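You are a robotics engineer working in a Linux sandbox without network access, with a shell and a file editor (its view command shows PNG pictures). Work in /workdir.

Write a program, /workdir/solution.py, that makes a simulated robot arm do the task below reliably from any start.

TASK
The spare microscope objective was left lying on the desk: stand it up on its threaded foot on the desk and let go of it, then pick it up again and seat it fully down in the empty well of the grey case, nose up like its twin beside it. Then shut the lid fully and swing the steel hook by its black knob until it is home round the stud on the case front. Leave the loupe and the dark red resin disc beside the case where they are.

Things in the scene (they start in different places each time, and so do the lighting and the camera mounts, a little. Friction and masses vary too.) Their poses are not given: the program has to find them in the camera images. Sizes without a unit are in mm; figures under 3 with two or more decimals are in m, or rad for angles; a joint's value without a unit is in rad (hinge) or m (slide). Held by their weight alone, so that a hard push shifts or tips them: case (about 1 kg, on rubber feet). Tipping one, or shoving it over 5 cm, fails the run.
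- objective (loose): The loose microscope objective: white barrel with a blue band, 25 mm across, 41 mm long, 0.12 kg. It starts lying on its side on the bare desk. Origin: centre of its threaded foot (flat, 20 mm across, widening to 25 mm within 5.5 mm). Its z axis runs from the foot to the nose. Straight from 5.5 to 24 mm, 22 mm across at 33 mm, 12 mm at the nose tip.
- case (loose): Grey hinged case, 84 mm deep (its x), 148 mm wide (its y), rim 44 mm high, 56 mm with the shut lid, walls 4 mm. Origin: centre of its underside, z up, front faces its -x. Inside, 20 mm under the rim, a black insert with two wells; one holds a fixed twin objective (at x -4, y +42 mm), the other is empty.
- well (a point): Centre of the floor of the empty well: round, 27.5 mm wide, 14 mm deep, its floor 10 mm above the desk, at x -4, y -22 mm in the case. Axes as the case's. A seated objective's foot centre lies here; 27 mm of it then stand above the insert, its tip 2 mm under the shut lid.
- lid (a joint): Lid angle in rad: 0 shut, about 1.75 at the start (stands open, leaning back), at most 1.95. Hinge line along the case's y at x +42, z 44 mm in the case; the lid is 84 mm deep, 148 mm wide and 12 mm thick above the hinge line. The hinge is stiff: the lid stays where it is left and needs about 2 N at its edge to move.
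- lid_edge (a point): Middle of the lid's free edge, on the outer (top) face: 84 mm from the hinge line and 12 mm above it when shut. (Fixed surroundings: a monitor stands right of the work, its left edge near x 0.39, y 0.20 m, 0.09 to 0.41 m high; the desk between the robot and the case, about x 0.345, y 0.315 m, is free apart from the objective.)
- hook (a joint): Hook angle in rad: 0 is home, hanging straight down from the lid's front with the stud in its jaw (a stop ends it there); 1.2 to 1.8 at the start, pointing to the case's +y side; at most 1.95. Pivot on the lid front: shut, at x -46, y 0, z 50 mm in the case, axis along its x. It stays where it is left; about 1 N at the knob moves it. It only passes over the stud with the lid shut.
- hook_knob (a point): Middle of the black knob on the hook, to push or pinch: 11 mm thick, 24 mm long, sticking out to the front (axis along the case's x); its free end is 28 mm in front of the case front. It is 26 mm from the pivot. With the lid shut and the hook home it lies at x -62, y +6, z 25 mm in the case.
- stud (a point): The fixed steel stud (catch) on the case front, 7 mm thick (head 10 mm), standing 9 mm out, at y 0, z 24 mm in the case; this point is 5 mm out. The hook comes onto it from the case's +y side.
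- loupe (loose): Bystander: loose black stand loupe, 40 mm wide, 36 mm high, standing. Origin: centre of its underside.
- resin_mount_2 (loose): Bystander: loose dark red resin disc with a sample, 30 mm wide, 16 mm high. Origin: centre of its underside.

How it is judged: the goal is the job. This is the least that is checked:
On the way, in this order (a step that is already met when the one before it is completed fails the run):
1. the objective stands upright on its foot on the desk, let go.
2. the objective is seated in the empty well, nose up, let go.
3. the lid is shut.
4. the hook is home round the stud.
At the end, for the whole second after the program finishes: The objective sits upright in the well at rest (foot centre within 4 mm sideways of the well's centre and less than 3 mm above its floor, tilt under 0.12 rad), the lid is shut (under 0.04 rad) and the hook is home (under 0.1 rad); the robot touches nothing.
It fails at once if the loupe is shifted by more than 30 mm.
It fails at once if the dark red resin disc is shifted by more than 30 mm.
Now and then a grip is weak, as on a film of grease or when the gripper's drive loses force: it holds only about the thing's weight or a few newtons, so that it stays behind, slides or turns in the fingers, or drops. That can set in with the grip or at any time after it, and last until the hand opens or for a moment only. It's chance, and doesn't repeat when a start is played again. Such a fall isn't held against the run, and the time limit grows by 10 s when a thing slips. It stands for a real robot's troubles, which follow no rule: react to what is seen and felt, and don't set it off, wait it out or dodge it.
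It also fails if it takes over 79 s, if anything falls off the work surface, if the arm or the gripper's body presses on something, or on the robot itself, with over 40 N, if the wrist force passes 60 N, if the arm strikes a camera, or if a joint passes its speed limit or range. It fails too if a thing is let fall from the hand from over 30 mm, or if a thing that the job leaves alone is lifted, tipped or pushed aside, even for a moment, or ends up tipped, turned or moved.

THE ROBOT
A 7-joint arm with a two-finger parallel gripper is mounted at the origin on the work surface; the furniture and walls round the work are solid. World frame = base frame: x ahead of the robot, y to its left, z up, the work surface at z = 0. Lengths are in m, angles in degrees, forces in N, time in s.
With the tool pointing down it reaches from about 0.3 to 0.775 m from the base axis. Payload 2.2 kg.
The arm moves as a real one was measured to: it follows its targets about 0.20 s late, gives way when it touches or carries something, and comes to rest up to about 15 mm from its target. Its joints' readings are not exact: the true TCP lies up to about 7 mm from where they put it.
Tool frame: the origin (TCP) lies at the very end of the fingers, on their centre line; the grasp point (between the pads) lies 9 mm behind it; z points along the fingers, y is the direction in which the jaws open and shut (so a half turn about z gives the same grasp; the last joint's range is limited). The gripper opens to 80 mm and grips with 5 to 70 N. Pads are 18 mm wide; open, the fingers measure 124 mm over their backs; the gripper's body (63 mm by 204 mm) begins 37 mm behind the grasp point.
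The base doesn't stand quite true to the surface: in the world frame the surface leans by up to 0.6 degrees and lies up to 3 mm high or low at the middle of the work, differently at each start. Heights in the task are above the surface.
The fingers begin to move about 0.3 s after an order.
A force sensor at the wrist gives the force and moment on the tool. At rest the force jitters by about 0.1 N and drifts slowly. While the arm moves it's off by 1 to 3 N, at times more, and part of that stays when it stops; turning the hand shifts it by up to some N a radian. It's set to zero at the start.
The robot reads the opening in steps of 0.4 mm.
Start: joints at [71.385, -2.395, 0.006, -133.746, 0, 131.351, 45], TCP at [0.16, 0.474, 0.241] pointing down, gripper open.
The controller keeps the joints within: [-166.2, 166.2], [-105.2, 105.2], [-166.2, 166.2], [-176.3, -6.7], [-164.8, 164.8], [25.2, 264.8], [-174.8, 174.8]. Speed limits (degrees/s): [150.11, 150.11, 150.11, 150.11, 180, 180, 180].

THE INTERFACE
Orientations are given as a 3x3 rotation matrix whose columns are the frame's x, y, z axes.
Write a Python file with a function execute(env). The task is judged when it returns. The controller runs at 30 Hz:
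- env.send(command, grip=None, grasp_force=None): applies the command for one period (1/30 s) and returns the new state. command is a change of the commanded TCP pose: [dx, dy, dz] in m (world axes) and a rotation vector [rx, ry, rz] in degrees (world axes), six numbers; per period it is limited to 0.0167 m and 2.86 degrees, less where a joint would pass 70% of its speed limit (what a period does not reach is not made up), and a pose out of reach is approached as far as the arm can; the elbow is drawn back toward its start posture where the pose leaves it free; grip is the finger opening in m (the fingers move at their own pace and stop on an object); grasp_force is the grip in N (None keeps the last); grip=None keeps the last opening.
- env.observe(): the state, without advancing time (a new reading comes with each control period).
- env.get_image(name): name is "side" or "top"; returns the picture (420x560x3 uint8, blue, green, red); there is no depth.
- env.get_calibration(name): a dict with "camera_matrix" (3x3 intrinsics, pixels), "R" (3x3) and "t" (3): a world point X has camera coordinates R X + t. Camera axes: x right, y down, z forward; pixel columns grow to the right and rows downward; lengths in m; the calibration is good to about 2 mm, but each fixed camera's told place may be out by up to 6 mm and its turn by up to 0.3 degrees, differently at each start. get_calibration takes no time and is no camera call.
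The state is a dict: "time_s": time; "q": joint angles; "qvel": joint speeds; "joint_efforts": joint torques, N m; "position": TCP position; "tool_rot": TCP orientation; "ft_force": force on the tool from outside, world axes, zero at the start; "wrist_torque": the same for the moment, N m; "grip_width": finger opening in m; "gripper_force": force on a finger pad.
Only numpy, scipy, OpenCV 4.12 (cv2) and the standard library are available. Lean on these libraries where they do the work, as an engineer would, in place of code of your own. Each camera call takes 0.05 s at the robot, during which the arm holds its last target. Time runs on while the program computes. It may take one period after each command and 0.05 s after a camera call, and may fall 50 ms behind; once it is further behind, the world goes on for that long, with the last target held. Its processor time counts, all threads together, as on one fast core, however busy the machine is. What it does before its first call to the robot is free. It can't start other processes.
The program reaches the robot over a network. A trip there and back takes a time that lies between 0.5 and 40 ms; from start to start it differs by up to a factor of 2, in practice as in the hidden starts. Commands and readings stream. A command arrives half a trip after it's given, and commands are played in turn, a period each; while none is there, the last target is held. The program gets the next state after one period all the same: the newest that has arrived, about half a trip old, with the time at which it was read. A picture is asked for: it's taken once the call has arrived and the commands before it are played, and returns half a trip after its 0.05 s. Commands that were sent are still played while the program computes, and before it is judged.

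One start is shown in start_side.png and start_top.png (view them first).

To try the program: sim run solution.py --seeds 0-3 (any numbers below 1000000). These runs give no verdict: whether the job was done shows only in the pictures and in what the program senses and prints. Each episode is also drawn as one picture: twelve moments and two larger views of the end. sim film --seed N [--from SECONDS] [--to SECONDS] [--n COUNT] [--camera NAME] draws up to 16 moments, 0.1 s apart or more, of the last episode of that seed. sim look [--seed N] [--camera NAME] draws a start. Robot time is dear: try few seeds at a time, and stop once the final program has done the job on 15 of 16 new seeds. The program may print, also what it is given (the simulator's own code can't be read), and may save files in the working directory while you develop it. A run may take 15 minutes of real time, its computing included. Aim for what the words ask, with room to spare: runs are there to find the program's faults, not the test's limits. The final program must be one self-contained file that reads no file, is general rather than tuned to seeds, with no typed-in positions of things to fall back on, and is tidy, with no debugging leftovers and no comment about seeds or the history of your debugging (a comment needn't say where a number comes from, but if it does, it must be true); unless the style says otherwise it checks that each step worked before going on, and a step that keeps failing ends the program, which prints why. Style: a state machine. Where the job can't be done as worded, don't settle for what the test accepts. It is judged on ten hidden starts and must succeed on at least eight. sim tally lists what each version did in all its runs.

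View /workdir/start_side.png

View /workdir/start_top.png

```bash
cd /workdir; ls -la; sim --help; sim run --help; sim film --help; sim look --help; nproc; python3 -V; python3 -c "import scipy, numpy; print(scipy.__version__, numpy.__version__)"; pip list 2>/dev/null
```

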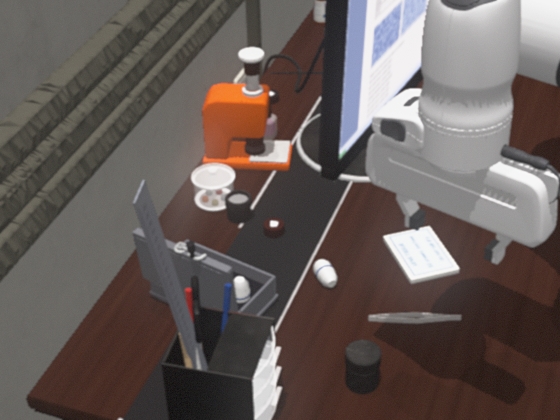

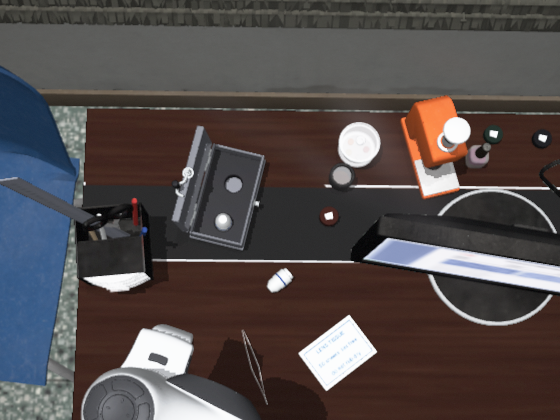

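```text
total 656
drwxr-xr-x  3 agent agent   4096 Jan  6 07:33 .
drwxr-xr-x 23 root  root    4096 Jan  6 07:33 ..
drwxr-xr-x  2 agent agent   4096 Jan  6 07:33 pics
-rw-r--r--  1 agent agent 352412 Jan  1  1970 start_side.png
-rw-r--r--  1 agent agent 302588 Jan  1  1970 start_top.png
usage: sim [-h] {run,look,film,tally} ...

positional arguments:
  {run,look,film,tally}

options:
  -h, --help            show this help message and exit
usage: sim run [-h] [--seeds SEEDS] [--film] program

positional arguments:
  program

options:
  -h, --help     show this help message and exit
  --seeds SEEDS
  --film
usage: sim film [-h] [--seed SEED] [--from START] [--to STOP] [--n N]
                [--camera CAMERA]

options:
  -h, --help       show this help message and exit
  --seed SEED
  --from START
  --to STOP
  --n N
  --camera CAMERA
usage: sim look [-h] [--seed SEED] [--camera CAMERA]

options:
  -h, --help       show this help message and exit
  --seed SEED
  --camera CAMERA
4
Python 3.13.15
1.16.1 2.3.5
```

```bash
cd /workdir; mkdir -p d; cat > probe.py <<'E'
import numpy as np, cv2, pickle, glob
def execute(env):
    n=len(glob.glob('d/p*.pkl'))
    s=env.observe()
    d={'s':s}
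    for c in ('top','side'):
        d[c]=env.get_image(c); d[c+'_cal']=env.get_calibration(c)
        d[c+'2']=env.get_image(c)
    import hashlib
    h=hashlib.md5(np.asarray(d['top_cal']['t']).tobytes()).hexdigest()[:6]
    pickle.dump(d,open(f'd/p_{h}.pkl','wb'))
    print(h,s,d['top_cal'],d['side_cal'])
E
time sim run probe.py --seeds 0-1; ls d pics; sim look --seed 2; sim tally
```

```text
seed 0: ran (1.64 s)
  peaks (forces smoothed over 0.04 s; joint_speed as a share of its limit): {'wrist_N': 0.04, 'joint_speed': 0.0}
  printed:
    65124f {'time_s': 0.0, 'q': array([ 7.13842674e+01, -2.38957180e+00,  6.76275919e-03, -1.33760274e+02,
           -2.15079775e-07,  1.31343241e+02,  4.50011292e+01]), 'qvel': array([-0.14660872, -0.04308871, -0.12057634, -0.01849751,  0.0686951 ,
            0.21027768,  0.02321729]), 'joint_efforts': array([ -0.12275579, -26.79342565,  -0.06334922,  20.72160757,
             0.46143823,   2.2600937 ,   0.08737927]), 'position': array([0.15950549, 0.47371406, 0.24103842]), 'tool_rot': array([[ 3.19127517e-01,  9.47711774e-01, -1.48276886e-04],
           [ 9.47711664e-01, -3.19127552e-01, -4.55798278e-04],
           [-4.79284634e-04,  4.93403820e-06, -9.99999885e-01]]), 'ft_force': array([0., 0., 0.]), 'wrist_torque': array([-0.00165366, -0.00106965, -0.00248737]), 'gripper_force': 0.0, 'grip_width': 0.080416} {'camera_matrix': array([[879.08478305,   0.        , 276.23135603],
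           [  0.        , 879.08478305, 214.86910301],
           [  0.        ,   0.        ,   1.        ]]), 'R': array([[ 0.0025887 , -0.99999152, -0.00320411],
           [-0.98332519, -0.0019629 , -0.18184531],
           [ 0.18183748,  0.00362142, -0.98332193]]), 't': array([0.34039198, 0.44545415, 1.29975492])} {'camera_matrix': array([[989.23159447,   0.        , 270.25071022],
           [  0.        , 989.23159447, 224.53329685],
           [  0.        ,   0.        ,   1.        ]]), 'R': array([[-0.93073332, -0.36546703, -0.01301321],
           [-0.21782517,  0.58261525, -0.78301447],
           [ 0.29374767, -0.72594305, -0.62186734]]), 't': array([ 0.50575841, -0.0391892 ,  1.47492173])}
seed 1: ran (1.62 s)
  peaks (forces smoothed over 0.04 s; joint_speed as a share of its limit): {'wrist_N': 0.03, 'joint_speed': 0.0}
  printed:
    ee3714 {'time_s': 0.0, 'q': array([ 7.13849174e+01, -2.38846342e+00,  5.84761562e-03, -1.33760575e+02,
            1.80965160e-04,  1.31345002e+02,  4.49998364e+01]), 'qvel': array([-0.12426219,  0.03462399,  0.15076345,  0.11467679,  0.08634131,
            0.1083013 ,  0.0525833 ]), 'joint_efforts': array([ -0.27464992, -26.53210859,  -0.19295573,  20.89940311,
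             0.53264292,   2.30371605,   0.086033  ]), 'position': array([0.15950819, 0.4737161 , 0.24102919]), 'tool_rot': array([[ 3.19112485e-01,  9.47716835e-01, -1.49206717e-04],
           [ 9.47716729e-01, -3.19112520e-01, -4.49020369e-04],
           [-4.73157894e-04,  1.88230404e-06, -9.99999888e-01]]), 'ft_force': array([0., 0., 0.]), 'wrist_torque': array([ 0.00245456, -0.00561593,  0.00166153]), 'gripper_force': 0.0, 'grip_width': 0.080416} {'camera_matrix': array([[879.08478305,   0.        , 276.23135603],
           [  0.        , 879.08478305, 214.86910301],
           [  0.        ,   0.        ,   1.        ]]), 'R': array([[-0.01904815, -0.99980884,  0.0044095 ],
           [-0.98855705,  0.01817334, -0.14974875],
           [ 0.14963999, -0.00721148, -0.98871425]]), 't': array([0.33217023, 0.40590802, 1.31007523])} {'camera_matrix': array([[989.23159447,   0.        , 270.25071022],
           [  0.        , 989.23159447, 224.53329685],
           [  0.        ,   0.        ,   1.        ]]), 'R': array([[-0.9373727 , -0.34832068,  0.00226362],
           [-0.22198586,  0.59235742, -0.77449013],
           [ 0.26843006, -0.7264884 , -0.63258194]]), 't': array([ 0.49738586, -0.04613416,  1.49795652])}
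2 run
d:
p_65124f.pkl
p_ee3714.pkl

pics:
picture: /workdir/pics/look_1.png
version 1, probe.py: 2 runs, on seeds 0-1; peak wrist force 0 N, highest fall 0 mm, largest shift of a thing to be left alone 0 mm
The program as it stands hasn't run.

real	0m18.439s
user	0m0.061s
sys	0m0.004s
```

```bash
cd /workdir; sed -i 's/print(h,s.*/print(h)/' probe.py; time sim run probe.py --seeds 2-11 | grep -v peaks; cat > v.py <<'E'
import pickle,glob,cv2,numpy as np,os
fs=sorted(glob.glob('d/p_*.pkl'))
D=[pickle.load(open(f,'rb')) for f in fs]
def proj(c,X):
    Y=(np.asarray(X)@c['R'].T+c['t'])@c['camera_matrix'].T
    return Y[...,:2]/Y[...,2:]
if __name__=='__main__':
  for c,(x0,y0,x1,y1) in (('top',(120,80,400,340)),('side',(100,150,380,410))):
    t=[cv2.resize(d[c][y0:y1,x0:x1],None,fx=1.7,fy=1.7,interpolation=cv2.INTER_CUBIC) for d in D]
    for i,f in zip(t,fs): cv2.putText(i,f[4:10],(5,15),0,.5,(0,255,0))
    cv2.imwrite(f'd/{c}.png',np.vstack([np.hstack(t[i:i+4]) for i in (0,4,8)]))
  for d in D: print([(-d[c+'_cal']['R'].T@d[c+'_cal']['t']).round(3) for c in ('top','side')], np.std(d['top'].astype(float)-d['top2']))
E
python3 v.py
```

View /workdir/pics/look_1.png

View /workdir/d/top.png

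View /workdir/d/side.png

```text
seed 2: ran (1.66 s)
  printed:
    d6cc44
seed 3: ran (1.63 s)
  printed:
    4be6b5
seed 4: ran (1.62 s)
  printed:
    84b129
seed 5: ran (1.59 s)
  printed:
    979213
seed 6: ran (1.6 s)
  printed:
    724ac3
seed 7: ran (1.66 s)
  printed:
    387765
seed 8: ran (1.66 s)
  printed:
    d63f34
seed 9: ran (1.66 s)
  printed:
    ee9ecf
seed 10: ran (1.61 s)
  printed:
    4a33ae
seed 11: ran (1.63 s)
  printed:
    81898d
10 run
[array([0.195, 0.331, 1.35 ]), array([0.026, 1.257, 0.886])] 1.20661486901271
[array([0.199, 0.323, 1.386]), array([0.049, 1.3  , 0.893])] 1.1254046922211864
[array([0.188, 0.322, 1.372]), array([0.019, 1.278, 0.896])] 1.2193094709291525
[array([0.201, 0.337, 1.36 ]), array([0.029, 1.278, 0.893])] 1.1272197531038584
[array([0.195, 0.311, 1.384]), array([0.038, 1.277, 0.916])] 1.065734823367324
[array([0.173, 0.335, 1.347]), array([0.031, 1.284, 0.883])] 1.197047840637798
[array([0.21 , 0.334, 1.354]), array([0.041, 1.291, 0.912])] 1.1189801454385209
[array([0.177, 0.32 , 1.379]), array([0.057, 1.27 , 0.901])] 1.1866384886967527
[array([0.181, 0.339, 1.372]), array([0.06 , 1.292, 0.902])] 1.1621316369384584
[array([0.184, 0.316, 1.381]), array([0.05 , 1.277, 0.909])] 1.2026521431158517
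[array([0.212, 0.334, 1.355]), array([0.054, 1.289, 0.911])] 1.196082735426233
[array([0.184, 0.332, 1.378]), array([0.054, 1.267, 0.89 ])] 1.1562700394897747

real	0m43.391s
user	0m0.073s
sys	0m0.004s
```

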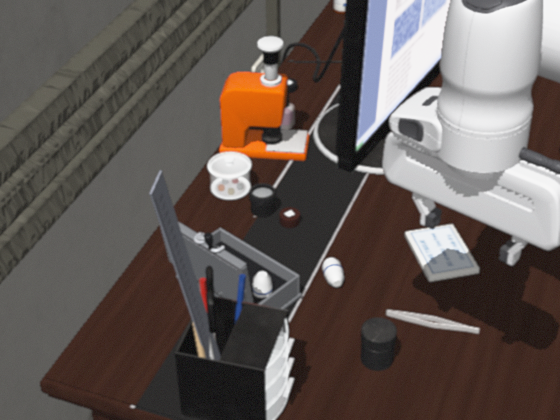

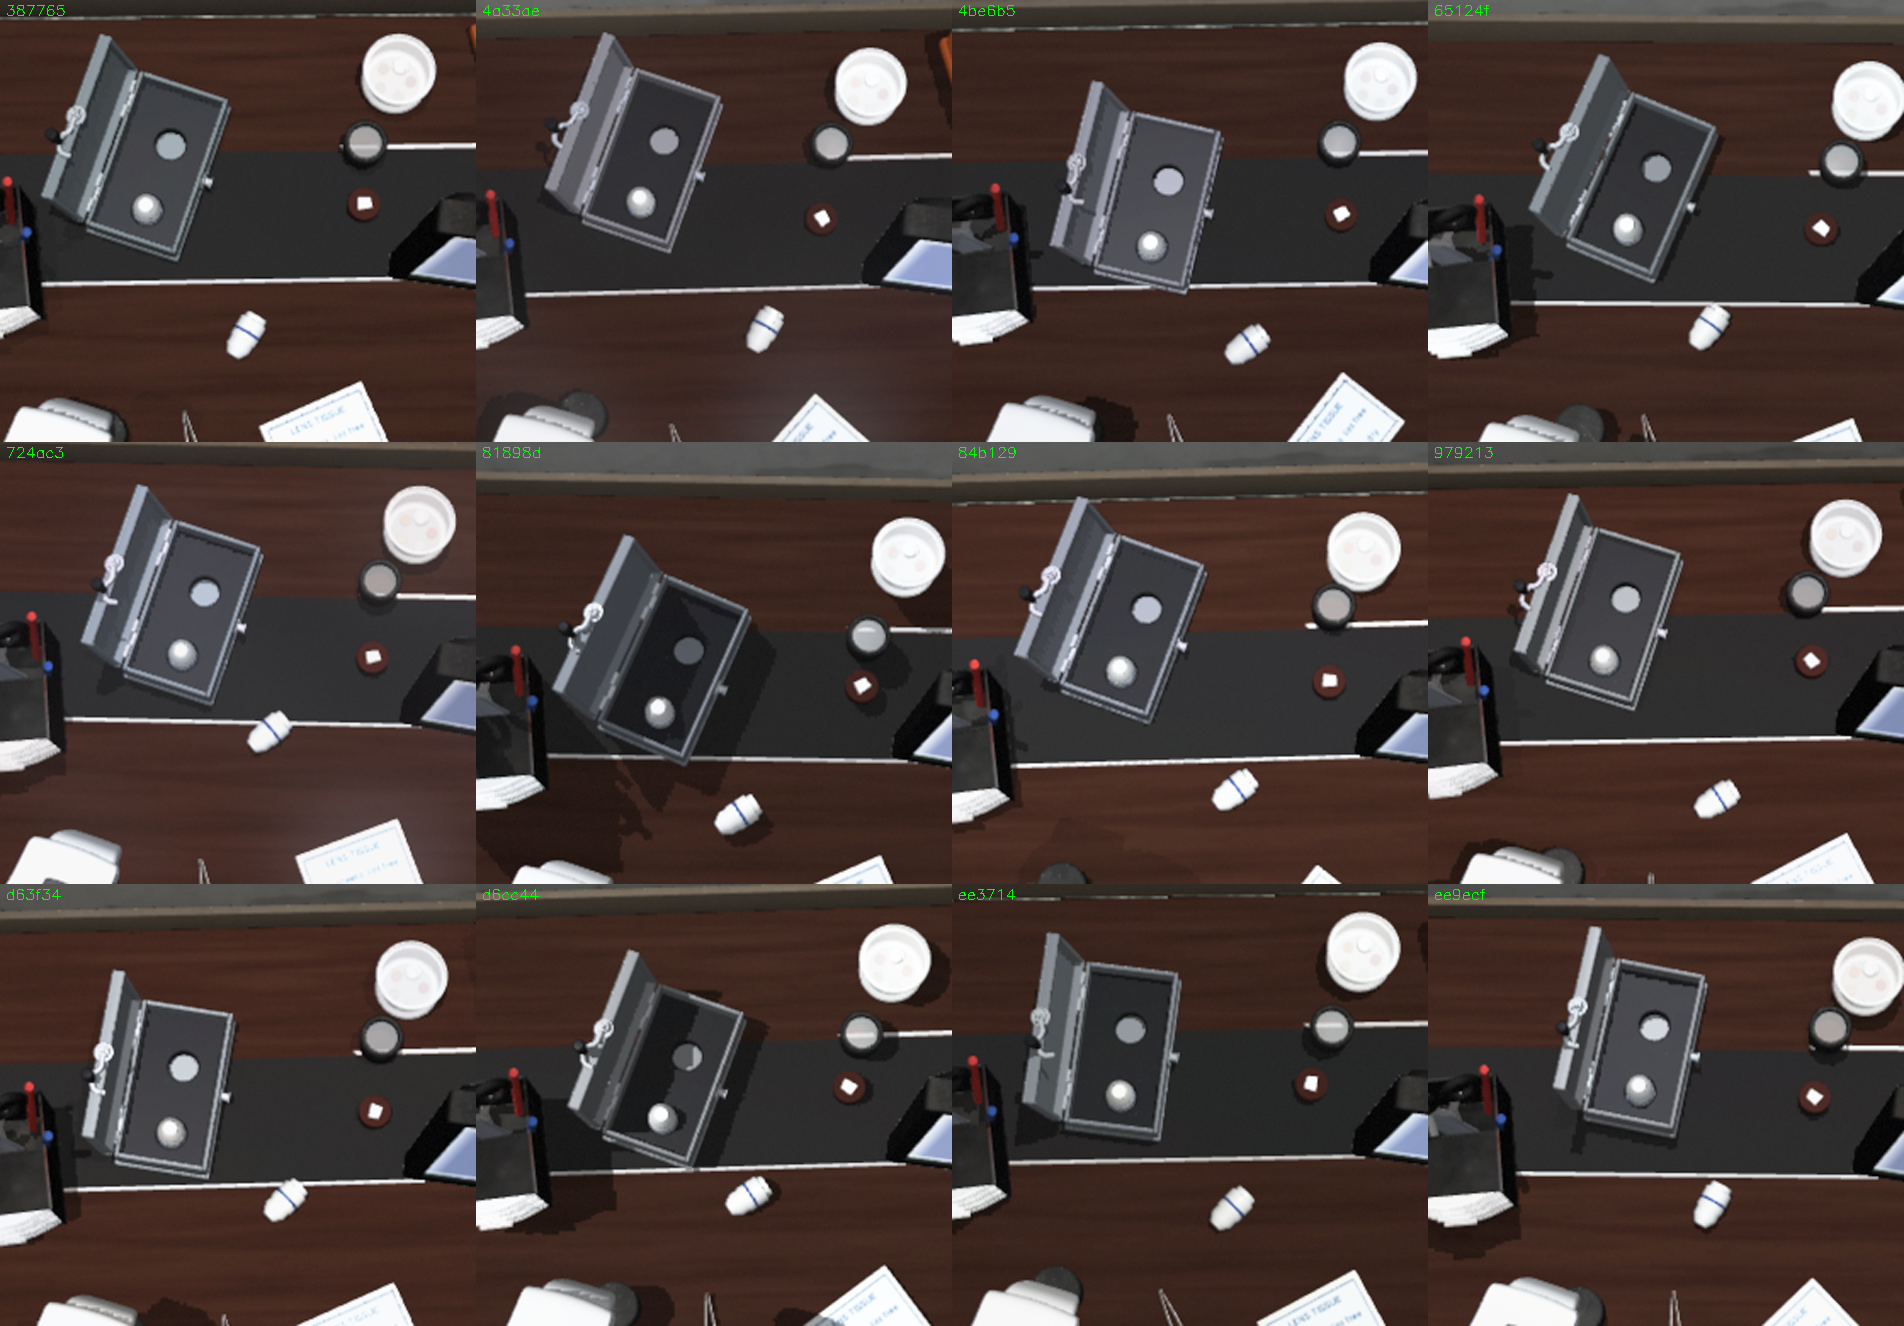

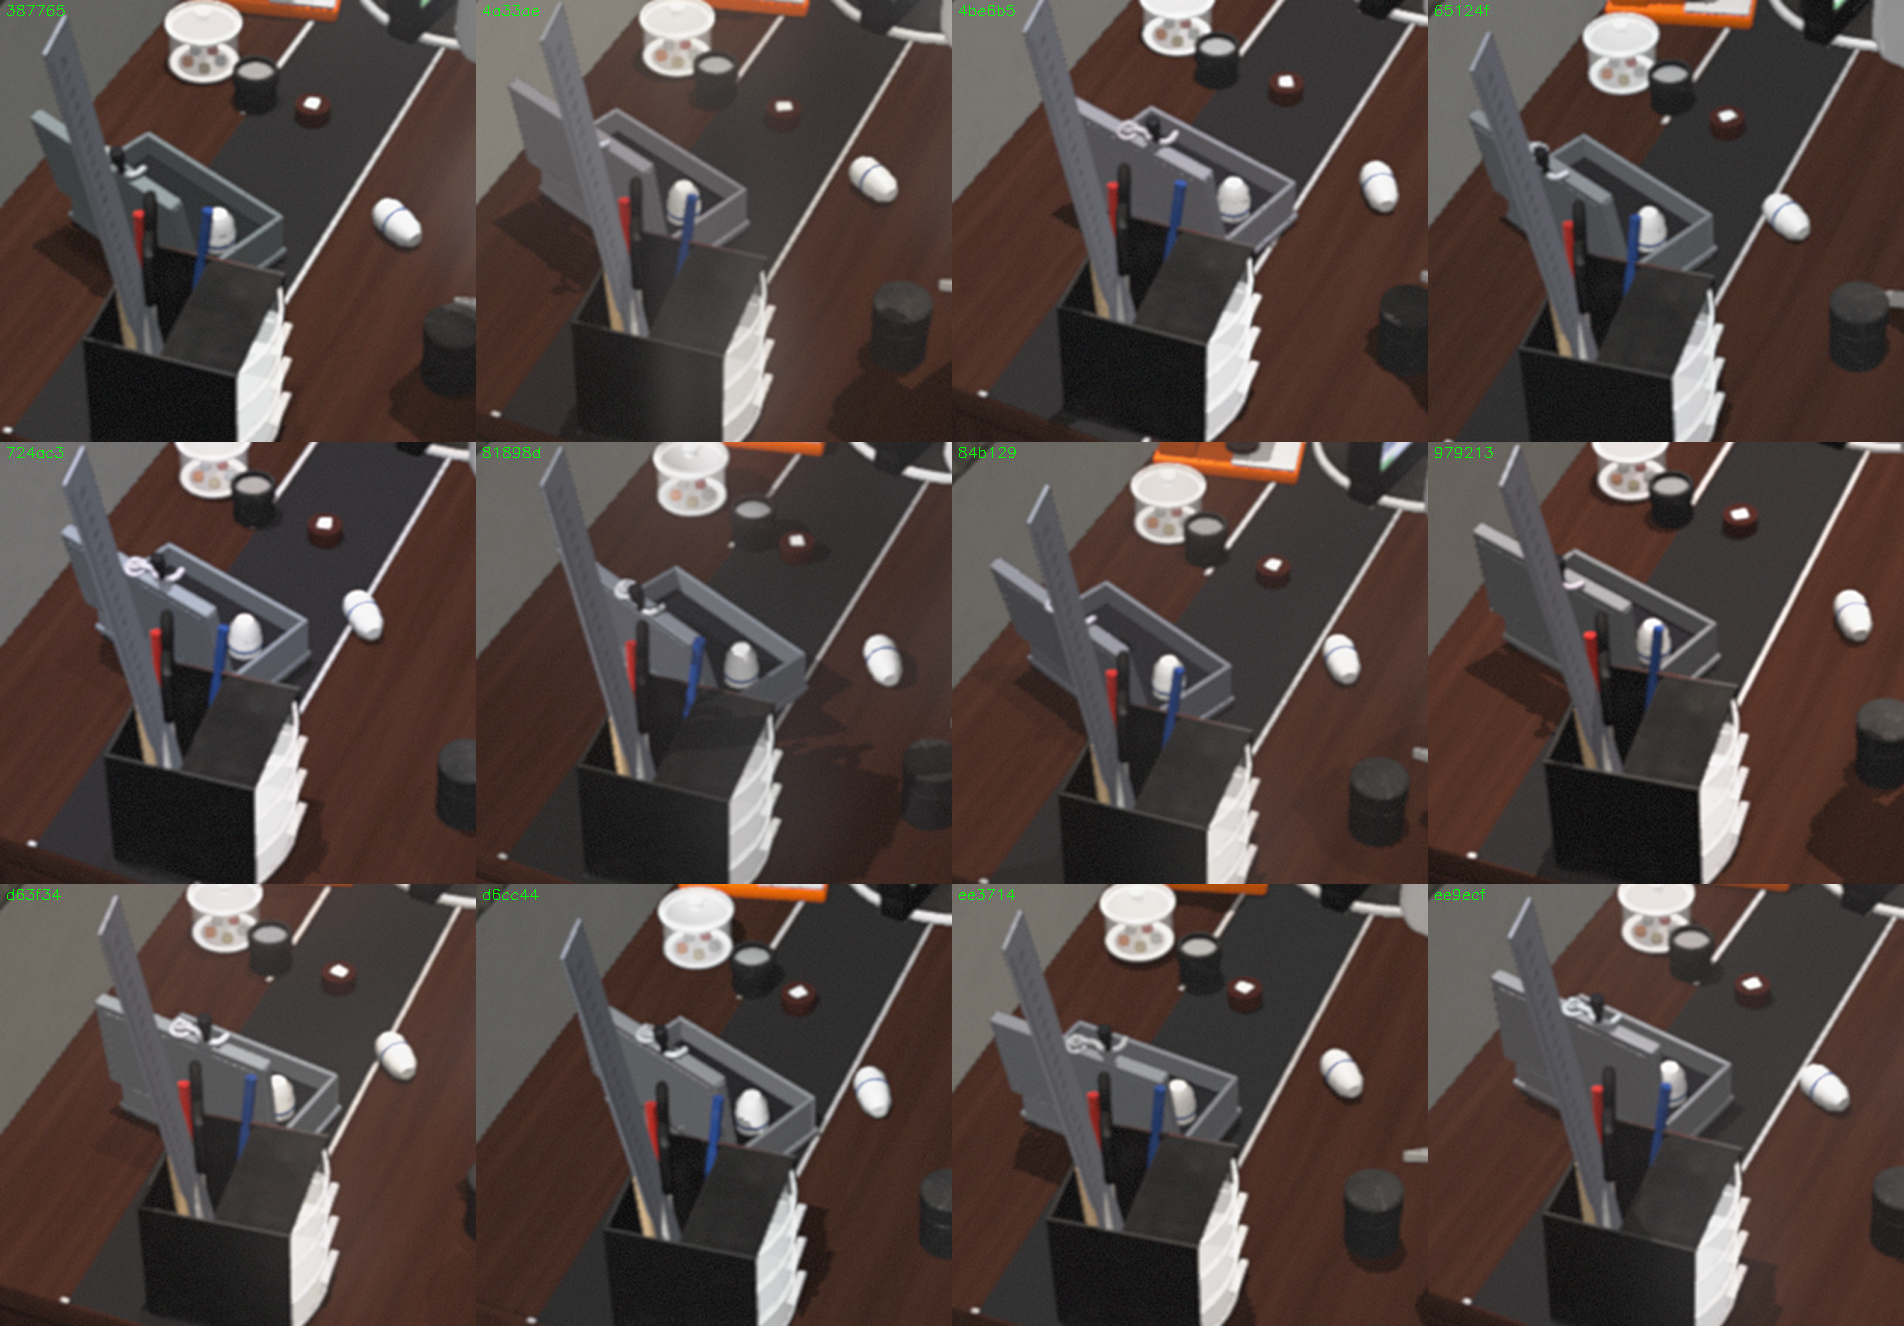

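```bash
cd /workdir; cat > r.py <<'E'
from v import *
def rect(d,c,z,x0=.1,x1=.65,y0=.1,y1=.7,s=.0006):
    X,Y=np.meshgrid(np.arange(x1,x0,-s),np.arange(y1,y0,-s),indexing='ij')
    p=proj(d[c+'_cal'],np.stack([X,Y,X*0+z],-1)).astype('f4')
    im=cv2.remap(d[c],p[...,0],p[...,1],cv2.INTER_CUBIC)
    im=(255*(im/255.)**.7).astype('u1')
    for x in np.arange(x0,x1,.05):
        r=int((x1-x)/s); cv2.line(im,(0,r),(2000,r),(0,120,0)); cv2.putText(im,f'{x:.2f}',(0,r),0,.4,(0,255,255))
    for y in np.arange(y0,y1,.05):
        r=int((y1-y)/s); cv2.line(im,(r,0),(r,2000),(0,120,0)); cv2.putText(im,f'{y:.2f}',(r,10),0,.4,(0,255,255))
    return im
cv2.imwrite('d/r.png',np.hstack([rect(D[3],'top',0.0),rect(D[5],'top',0.044)]))
a=[cv2.resize(D[i]['top'][90:310,130:310],None,fx=5,fy=5,interpolation=cv2.INTER_CUBIC) for i in (2,5)]
cv2.imwrite('d/z.png',(255*(np.hstack(a)/255.)**.7).astype('u1'))
E
python3 r.py; sim look --seed 0 --camera foo
```

View /workdir/d/r.png

View /workdir/d/z.png

```text
refused: cameras: side, top
```

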